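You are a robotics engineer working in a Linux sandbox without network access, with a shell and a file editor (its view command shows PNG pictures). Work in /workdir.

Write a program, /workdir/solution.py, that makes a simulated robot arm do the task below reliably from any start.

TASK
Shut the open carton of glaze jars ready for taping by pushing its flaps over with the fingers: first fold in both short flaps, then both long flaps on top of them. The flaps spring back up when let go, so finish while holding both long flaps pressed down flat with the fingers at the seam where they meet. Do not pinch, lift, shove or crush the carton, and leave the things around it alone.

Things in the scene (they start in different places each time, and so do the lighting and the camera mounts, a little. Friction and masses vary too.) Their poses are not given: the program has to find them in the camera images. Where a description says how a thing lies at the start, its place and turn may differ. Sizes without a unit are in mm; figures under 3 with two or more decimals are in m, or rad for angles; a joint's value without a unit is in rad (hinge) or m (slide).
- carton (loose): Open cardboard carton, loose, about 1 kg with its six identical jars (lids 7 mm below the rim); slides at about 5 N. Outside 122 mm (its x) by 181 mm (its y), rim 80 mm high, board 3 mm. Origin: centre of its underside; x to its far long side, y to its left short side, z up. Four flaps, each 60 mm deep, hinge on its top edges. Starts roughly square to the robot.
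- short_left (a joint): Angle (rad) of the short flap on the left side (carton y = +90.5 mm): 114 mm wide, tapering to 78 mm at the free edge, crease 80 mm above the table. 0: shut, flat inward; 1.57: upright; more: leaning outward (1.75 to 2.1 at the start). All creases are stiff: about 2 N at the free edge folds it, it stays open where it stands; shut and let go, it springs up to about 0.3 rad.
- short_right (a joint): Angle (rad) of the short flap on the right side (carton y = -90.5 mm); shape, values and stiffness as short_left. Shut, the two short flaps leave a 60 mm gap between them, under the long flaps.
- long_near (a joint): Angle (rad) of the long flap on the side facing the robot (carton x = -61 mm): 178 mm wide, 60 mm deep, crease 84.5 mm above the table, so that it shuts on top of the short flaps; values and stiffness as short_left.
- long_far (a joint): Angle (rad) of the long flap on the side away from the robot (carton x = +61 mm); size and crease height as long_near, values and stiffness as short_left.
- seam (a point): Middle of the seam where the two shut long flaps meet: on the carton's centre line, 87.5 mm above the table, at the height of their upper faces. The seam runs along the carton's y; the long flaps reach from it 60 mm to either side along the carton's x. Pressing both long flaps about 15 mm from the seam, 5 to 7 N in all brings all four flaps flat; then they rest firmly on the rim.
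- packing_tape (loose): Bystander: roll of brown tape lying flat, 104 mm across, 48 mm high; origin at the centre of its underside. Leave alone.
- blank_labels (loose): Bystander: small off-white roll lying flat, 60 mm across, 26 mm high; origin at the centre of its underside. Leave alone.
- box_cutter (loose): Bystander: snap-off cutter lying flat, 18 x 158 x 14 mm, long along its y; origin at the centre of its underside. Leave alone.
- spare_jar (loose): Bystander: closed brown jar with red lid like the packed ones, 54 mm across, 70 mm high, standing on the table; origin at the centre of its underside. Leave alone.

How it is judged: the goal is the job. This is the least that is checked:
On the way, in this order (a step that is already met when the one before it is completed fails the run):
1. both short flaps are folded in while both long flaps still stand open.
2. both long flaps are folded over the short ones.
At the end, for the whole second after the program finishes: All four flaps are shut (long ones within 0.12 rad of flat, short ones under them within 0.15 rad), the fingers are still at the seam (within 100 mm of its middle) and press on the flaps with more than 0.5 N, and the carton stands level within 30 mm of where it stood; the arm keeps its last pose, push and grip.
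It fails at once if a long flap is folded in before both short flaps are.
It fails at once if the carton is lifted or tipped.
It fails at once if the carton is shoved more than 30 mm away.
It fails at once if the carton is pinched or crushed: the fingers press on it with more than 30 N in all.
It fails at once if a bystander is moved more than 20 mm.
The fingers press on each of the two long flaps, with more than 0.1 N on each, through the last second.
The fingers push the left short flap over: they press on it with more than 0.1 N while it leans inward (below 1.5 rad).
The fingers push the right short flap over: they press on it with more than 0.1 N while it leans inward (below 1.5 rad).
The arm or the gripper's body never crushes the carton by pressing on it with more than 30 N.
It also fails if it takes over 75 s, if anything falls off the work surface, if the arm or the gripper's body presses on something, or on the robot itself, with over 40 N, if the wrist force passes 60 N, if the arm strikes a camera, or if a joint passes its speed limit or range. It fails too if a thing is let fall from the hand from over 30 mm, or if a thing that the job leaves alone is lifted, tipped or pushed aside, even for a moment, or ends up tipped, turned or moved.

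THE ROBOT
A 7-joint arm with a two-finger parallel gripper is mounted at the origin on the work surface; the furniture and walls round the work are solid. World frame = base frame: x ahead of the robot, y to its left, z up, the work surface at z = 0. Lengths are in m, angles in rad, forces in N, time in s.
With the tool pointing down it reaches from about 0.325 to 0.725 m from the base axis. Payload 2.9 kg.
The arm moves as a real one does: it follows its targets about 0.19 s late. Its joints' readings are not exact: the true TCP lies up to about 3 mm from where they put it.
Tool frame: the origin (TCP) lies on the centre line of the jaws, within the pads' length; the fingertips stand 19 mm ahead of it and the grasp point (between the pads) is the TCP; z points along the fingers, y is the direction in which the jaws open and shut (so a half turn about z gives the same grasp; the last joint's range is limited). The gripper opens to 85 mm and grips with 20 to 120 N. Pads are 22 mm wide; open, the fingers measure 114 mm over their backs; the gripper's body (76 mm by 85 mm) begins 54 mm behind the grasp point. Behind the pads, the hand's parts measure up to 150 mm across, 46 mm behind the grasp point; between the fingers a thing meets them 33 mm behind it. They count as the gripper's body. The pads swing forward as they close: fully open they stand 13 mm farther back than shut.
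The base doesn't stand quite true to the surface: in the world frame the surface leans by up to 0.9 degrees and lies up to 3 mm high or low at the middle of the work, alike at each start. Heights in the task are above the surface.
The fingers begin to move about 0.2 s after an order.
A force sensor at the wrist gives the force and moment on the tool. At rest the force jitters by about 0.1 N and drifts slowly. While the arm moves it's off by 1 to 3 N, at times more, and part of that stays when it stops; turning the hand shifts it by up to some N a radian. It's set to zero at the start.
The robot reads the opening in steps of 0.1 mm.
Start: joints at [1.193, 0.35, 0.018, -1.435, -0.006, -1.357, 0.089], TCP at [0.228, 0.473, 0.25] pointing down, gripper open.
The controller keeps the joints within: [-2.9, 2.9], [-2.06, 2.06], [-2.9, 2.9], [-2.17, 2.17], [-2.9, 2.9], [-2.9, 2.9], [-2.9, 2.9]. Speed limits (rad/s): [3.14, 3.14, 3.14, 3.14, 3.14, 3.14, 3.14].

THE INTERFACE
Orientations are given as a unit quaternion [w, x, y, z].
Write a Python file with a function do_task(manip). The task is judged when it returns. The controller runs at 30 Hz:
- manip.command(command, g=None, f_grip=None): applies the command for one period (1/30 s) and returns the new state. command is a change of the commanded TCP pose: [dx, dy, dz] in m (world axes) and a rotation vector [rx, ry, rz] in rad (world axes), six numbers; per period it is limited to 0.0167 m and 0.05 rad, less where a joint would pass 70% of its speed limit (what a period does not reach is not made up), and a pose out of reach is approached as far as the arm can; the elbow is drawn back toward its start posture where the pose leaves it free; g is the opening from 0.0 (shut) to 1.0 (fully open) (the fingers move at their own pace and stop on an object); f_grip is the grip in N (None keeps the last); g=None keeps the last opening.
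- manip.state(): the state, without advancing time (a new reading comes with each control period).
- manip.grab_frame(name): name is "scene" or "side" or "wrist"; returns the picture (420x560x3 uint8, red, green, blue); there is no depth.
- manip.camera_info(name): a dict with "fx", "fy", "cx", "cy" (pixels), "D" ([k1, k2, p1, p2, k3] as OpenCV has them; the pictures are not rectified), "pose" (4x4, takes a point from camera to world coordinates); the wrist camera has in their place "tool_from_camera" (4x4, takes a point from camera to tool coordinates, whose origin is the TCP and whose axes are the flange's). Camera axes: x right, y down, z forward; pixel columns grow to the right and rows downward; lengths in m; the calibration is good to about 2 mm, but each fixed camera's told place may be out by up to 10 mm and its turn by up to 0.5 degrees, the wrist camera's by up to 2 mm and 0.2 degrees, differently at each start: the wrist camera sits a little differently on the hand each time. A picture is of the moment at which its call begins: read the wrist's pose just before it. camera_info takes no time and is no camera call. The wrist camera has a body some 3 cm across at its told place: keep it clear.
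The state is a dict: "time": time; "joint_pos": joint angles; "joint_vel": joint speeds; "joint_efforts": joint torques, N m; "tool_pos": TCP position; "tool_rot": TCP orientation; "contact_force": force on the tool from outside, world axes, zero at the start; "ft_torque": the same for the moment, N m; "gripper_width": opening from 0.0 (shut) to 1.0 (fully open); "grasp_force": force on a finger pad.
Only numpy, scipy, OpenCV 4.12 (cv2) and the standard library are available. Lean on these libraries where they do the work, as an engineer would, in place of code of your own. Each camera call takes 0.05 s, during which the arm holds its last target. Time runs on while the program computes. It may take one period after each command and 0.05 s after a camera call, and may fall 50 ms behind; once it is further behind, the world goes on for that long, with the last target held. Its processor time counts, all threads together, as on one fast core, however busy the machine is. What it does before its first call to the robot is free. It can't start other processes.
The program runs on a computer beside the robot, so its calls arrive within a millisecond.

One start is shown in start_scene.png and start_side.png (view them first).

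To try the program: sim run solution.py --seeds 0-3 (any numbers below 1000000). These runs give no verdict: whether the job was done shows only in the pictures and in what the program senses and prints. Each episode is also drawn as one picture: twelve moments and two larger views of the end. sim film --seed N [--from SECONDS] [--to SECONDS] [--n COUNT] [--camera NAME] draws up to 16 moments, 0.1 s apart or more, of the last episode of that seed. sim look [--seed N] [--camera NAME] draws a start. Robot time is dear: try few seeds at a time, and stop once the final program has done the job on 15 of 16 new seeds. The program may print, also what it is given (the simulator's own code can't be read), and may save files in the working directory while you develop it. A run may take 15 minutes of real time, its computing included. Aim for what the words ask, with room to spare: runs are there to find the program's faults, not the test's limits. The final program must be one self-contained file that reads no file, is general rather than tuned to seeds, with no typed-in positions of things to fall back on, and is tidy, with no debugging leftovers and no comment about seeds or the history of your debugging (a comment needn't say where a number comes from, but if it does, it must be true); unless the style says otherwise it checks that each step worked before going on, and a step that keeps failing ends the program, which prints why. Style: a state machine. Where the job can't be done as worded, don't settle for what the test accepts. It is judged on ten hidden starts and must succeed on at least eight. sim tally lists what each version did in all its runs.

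View /workdir/start_scene.png

View /workdir/start_side.png

```bash
cd /workdir; ls -la; sim --help; sim run --help; sim look --help; sim film --help; nproc; python3 -c "import cv2,scipy;print(cv2.__version__,scipy.__version__)"
```

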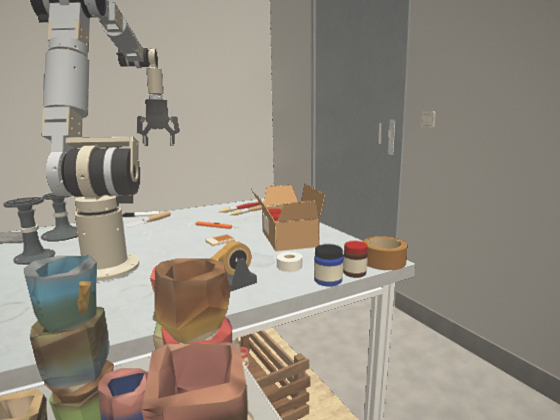

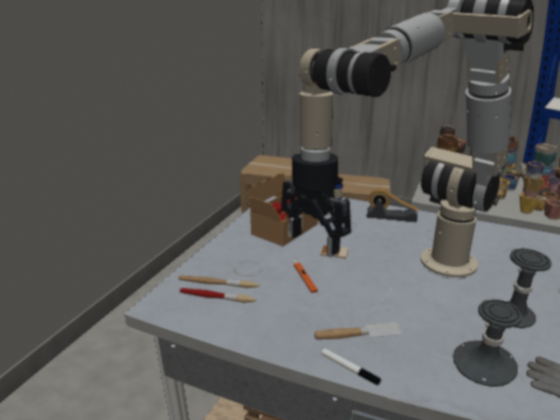

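```text
total 540
drwxr-xr-x  3 agent agent   4096 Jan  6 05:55 .
drwxr-xr-x 23 root  root    4096 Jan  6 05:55 ..
drwxr-xr-x  2 agent agent   4096 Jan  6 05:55 pics
-rw-r--r--  1 agent agent 307719 Jan  1  1970 start_scene.png
-rw-r--r--  1 agent agent 228323 Jan  1  1970 start_side.png
usage: sim [-h] {run,look,film,tally} ...

positional arguments:
  {run,look,film,tally}

options:
  -h, --help            show this help message and exit
usage: sim run [-h] [--seeds SEEDS] [--film] program

positional arguments:
  program

options:
  -h, --help     show this help message and exit
  --seeds SEEDS
  --film
usage: sim look [-h] [--seed SEED] [--camera CAMERA]

options:
  -h, --help       show this help message and exit
  --seed SEED
  --camera CAMERA
usage: sim film [-h] [--seed SEED] [--from START] [--to STOP] [--n N]
                [--camera CAMERA]

options:
  -h, --help       show this help message and exit
  --seed SEED
  --from START
  --to STOP
  --n N
  --camera CAMERA
4
4.12.0 1.16.1
```

```bash
cd /workdir; for s in 0 1 2 3 4 5; do sim look --seed $s; done; sim look --seed 0 --camera wrist; ls pics
```

```text
picture: /workdir/pics/look_1.png
picture: /workdir/pics/look_2.png
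picture: /workdir/pics/look_3.png
picture: /workdir/pics/look_4.png
picture: /workdir/pics/look_5.png
picture: /workdir/pics/look_6.png
picture: /workdir/pics/look_7.png
look_1.png
look_2.png
look_3.png
look_4.png
look_5.png
look_6.png
look_7.png
```

```bash
cd /workdir; python3 -c "
import cv2,numpy as np
im=[cv2.imread(f'pics/look_{i}.png') for i in range(1,8)]
print([i.shape for i in im])
cv2.imwrite('m.png',np.vstack([np.hstack(im[:3]),np.hstack(im[3:6])]))"
```

View /workdir/m.png

View /workdir/pics/look_7.png

```text
[(420, 560, 3), (420, 560, 3), (420, 560, 3), (420, 560, 3), (420, 560, 3), (420, 560, 3), (420, 560, 3)]
```

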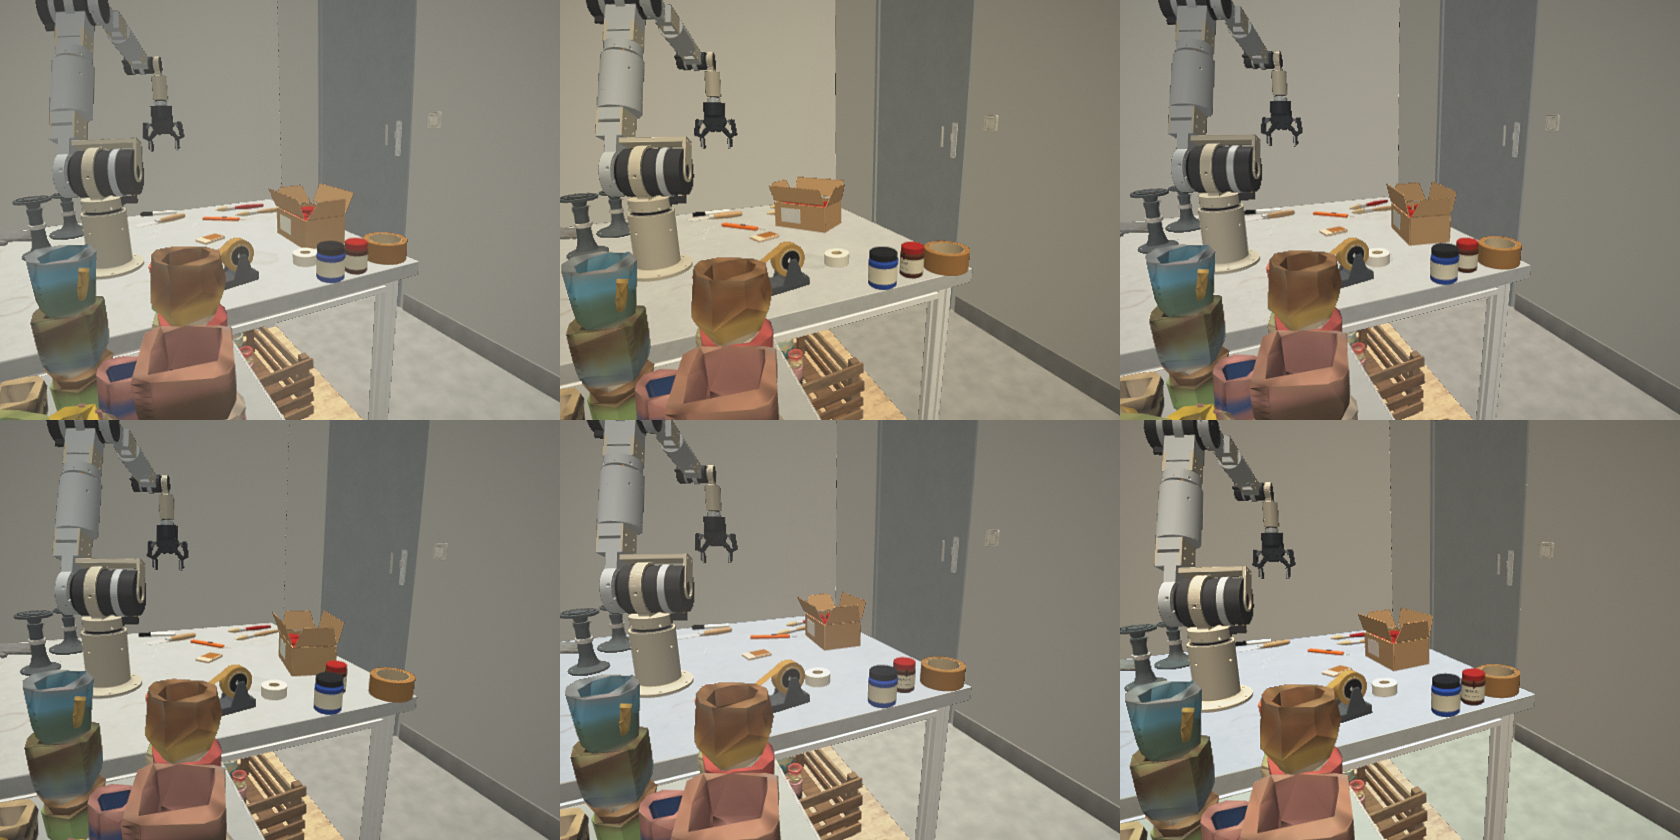

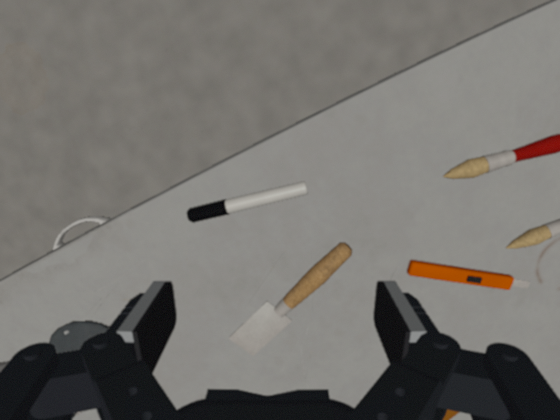

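```bash
cd /workdir; mkdir -p data; cat > explore.py <<'E'
import numpy as np, cv2, pickle, time
from scipy.spatial.transform import Rotation as R
np.set_printoptions(precision=4,suppress=True)
def rot(s):
    q=s['tool_rot']; return R.from_quat([q[1],q[2],q[3],q[0]])
def do_task(m):
    s=m.state(); print(s); print(rot(s).as_matrix())
    info={n:m.camera_info(n) for n in('scene','side','wrist')}
    print(info)
    D={'info':info,'views':[]}
    D['scene']=m.grab_frame('scene');D['side']=m.grab_frame('side')
    p=np.array(s['tool_pos']);r=rot(s)
    def go(p1,r1,T,g=None):
        nonlocal p,r
        n=int(T*30);p0=p;r0=r;dv=(r1*r0.inv()).as_rotvec()
        for i in range(n):
            u=(i+1)/n;u=u*u*(3-2*u)
            pn=p0+(np.array(p1)-p0)*u;rn=R.from_rotvec(dv*u)*r0
            m.command(np.r_[pn-p,(rn*r.inv()).as_rotvec()],g);p=pn;r=rn
        for i in range(20): s=m.command(np.zeros(6))
        print(p,s['tool_pos'],(rot(s)*r.inv()).as_rotvec(),s['joint_pos'],s['contact_force'])
        D['views'].append((s,m.grab_frame('wrist'),m.grab_frame('scene'),m.grab_frame('side')))
    r0=r
    yaw=np.arctan2(r.as_matrix()[1,0],r.as_matrix()[0,0]);print(yaw)
    r1=R.from_rotvec([0,0,-1.12])*r0
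    go([0.45,0,0.3],r1,2.5)
    go([0.45,0,0.22],r1,1)
    go([0.45,0,0.22],r1,1,0.0)
    go([0.45,0,0.25],R.from_rotvec([0,0,1.57])*r1,2)
    pickle.dump(D,open(f'data/e{int(time.time()*10)%100000}.pkl','wb'))
E
sim run explore.py --seeds 0; ls data
```

```text
seed 0: ran (11.17 s)
  peaks (forces smoothed over 0.04 s; joint_speed as a share of its limit): {'wrist_N': 1.42, 'joint_speed': 0.36}
  printed:
    {'time': 0.0, 'joint_pos': array([ 1.1922,  0.3549,  0.0224, -1.4415, -0.0011, -1.3565,  0.0907]), 'joint_vel': array([-0.0036, -0.0012, -0.0032, -0.0002,  0.0015,  0.0057,  0.0006]), 'joint_efforts': array([ -0.0902, -23.5075,  -1.2163,  12.2683,  -1.1099,  -0.0092,
             0.0045]), 'tool_pos': array([0.2241, 0.4724, 0.2446]), 'tool_rot': array([ 0.0007,  0.8465,  0.5324, -0.0065]), 'contact_force': array([0., 0., 0.]), 'ft_torque': array([-0.0028, -0.0018, -0.0041]), 'grasp_force': 0.0, 'gripper_width': 0.9997072599531617}
    [[ 0.4331  0.9013 -0.0102]
     [ 0.9013 -0.4332 -0.0081]
     [-0.0117 -0.0057 -0.9999]]
    {'scene': {'fx': 366.2484647217022, 'fy': 366.2484647217022, 'cx': 275.56037675517496, 'cy': 212.03781176398317, 'D': array([-0.0615,  0.    ,  0.    ,  0.    ,  0.    ]), 'pose': array([[ 0.8987, -0.1351,  0.4172,  0.0114],
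           [-0.4369, -0.1937,  0.8784, -0.9211],
           [-0.0379, -0.9717, -0.2331,  0.3304],
           [ 0.    ,  0.    ,  0.    ,  1.    ]])}, 'side': {'fx': 455.75022075599463, 'fy': 455.75022075599463, 'cx': 283.12019742592116, 'cy': 207.078594004177, 'D': array([-0.1544,  0.    ,  0.    ,  0.    ,  0.    ]), 'pose': array([[-0.9308, -0.1393,  0.338 ,  0.0014],
           [-0.3654,  0.3837, -0.8481,  1.1343],
           [-0.0116, -0.9129, -0.4081,  0.6182],
           [ 0.    ,  0.    ,  0.    ,  1.    ]])}, 'wrist': {'fx': 347.43629774915416, 'fy': 347.43629774915416, 'cx': 285.6272764054069, 'cy': 214.69828885251513, 'D': array([-0.0814,  0.    ,  0.    ,  0.    ,  0.    ]), 'tool_from_camera': array([[-0.0005, -0.9529, -0.3034,  0.0779],
           [ 1.    , -0.0004, -0.0004,  0.0055],
           [ 0.0003, -0.3034,  0.9529, -0.1238],
           [ 0.    ,  0.    ,  0.    ,  1.    ]])}}
    1.1228088457820518
    [0.45 0.   0.3 ] [0.4553 0.0028 0.3054] [-0.0057 -0.0118  0.0029] [ 0.3543  0.2294 -0.3086 -1.4701  0.0695 -1.4528  0.0395] [ 1.7755 -1.2937  0.8855]
    [0.45 0.   0.22] [0.4537 0.0006 0.2238] [-0.0066 -0.0076 -0.0007] [ 0.2601  0.2478 -0.1945 -1.6552  0.0493 -1.2477  0.0535] [ 1.4858 -1.2795  0.5303]
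    [0.45 0.   0.22] [0.4537 0.0006 0.2257] [-0.0056 -0.0118 -0.0008] [ 0.2067  0.2298 -0.1292 -1.6672  0.031  -1.2466  0.069 ] [ 1.3727 -1.426   0.8147]
    [0.45 0.   0.25] [ 0.4537 -0.0001  0.2566] [ 0.0096 -0.0079  0.0003] [ 0.0796  0.1794  0.0223 -1.6388 -0.0065 -1.3214 -1.47  ] [-0.916  -0.1618  0.5915]
seed 0 drawn, picture: /workdir/pics/film_1_0.png
1 run
e50955.pkl
```

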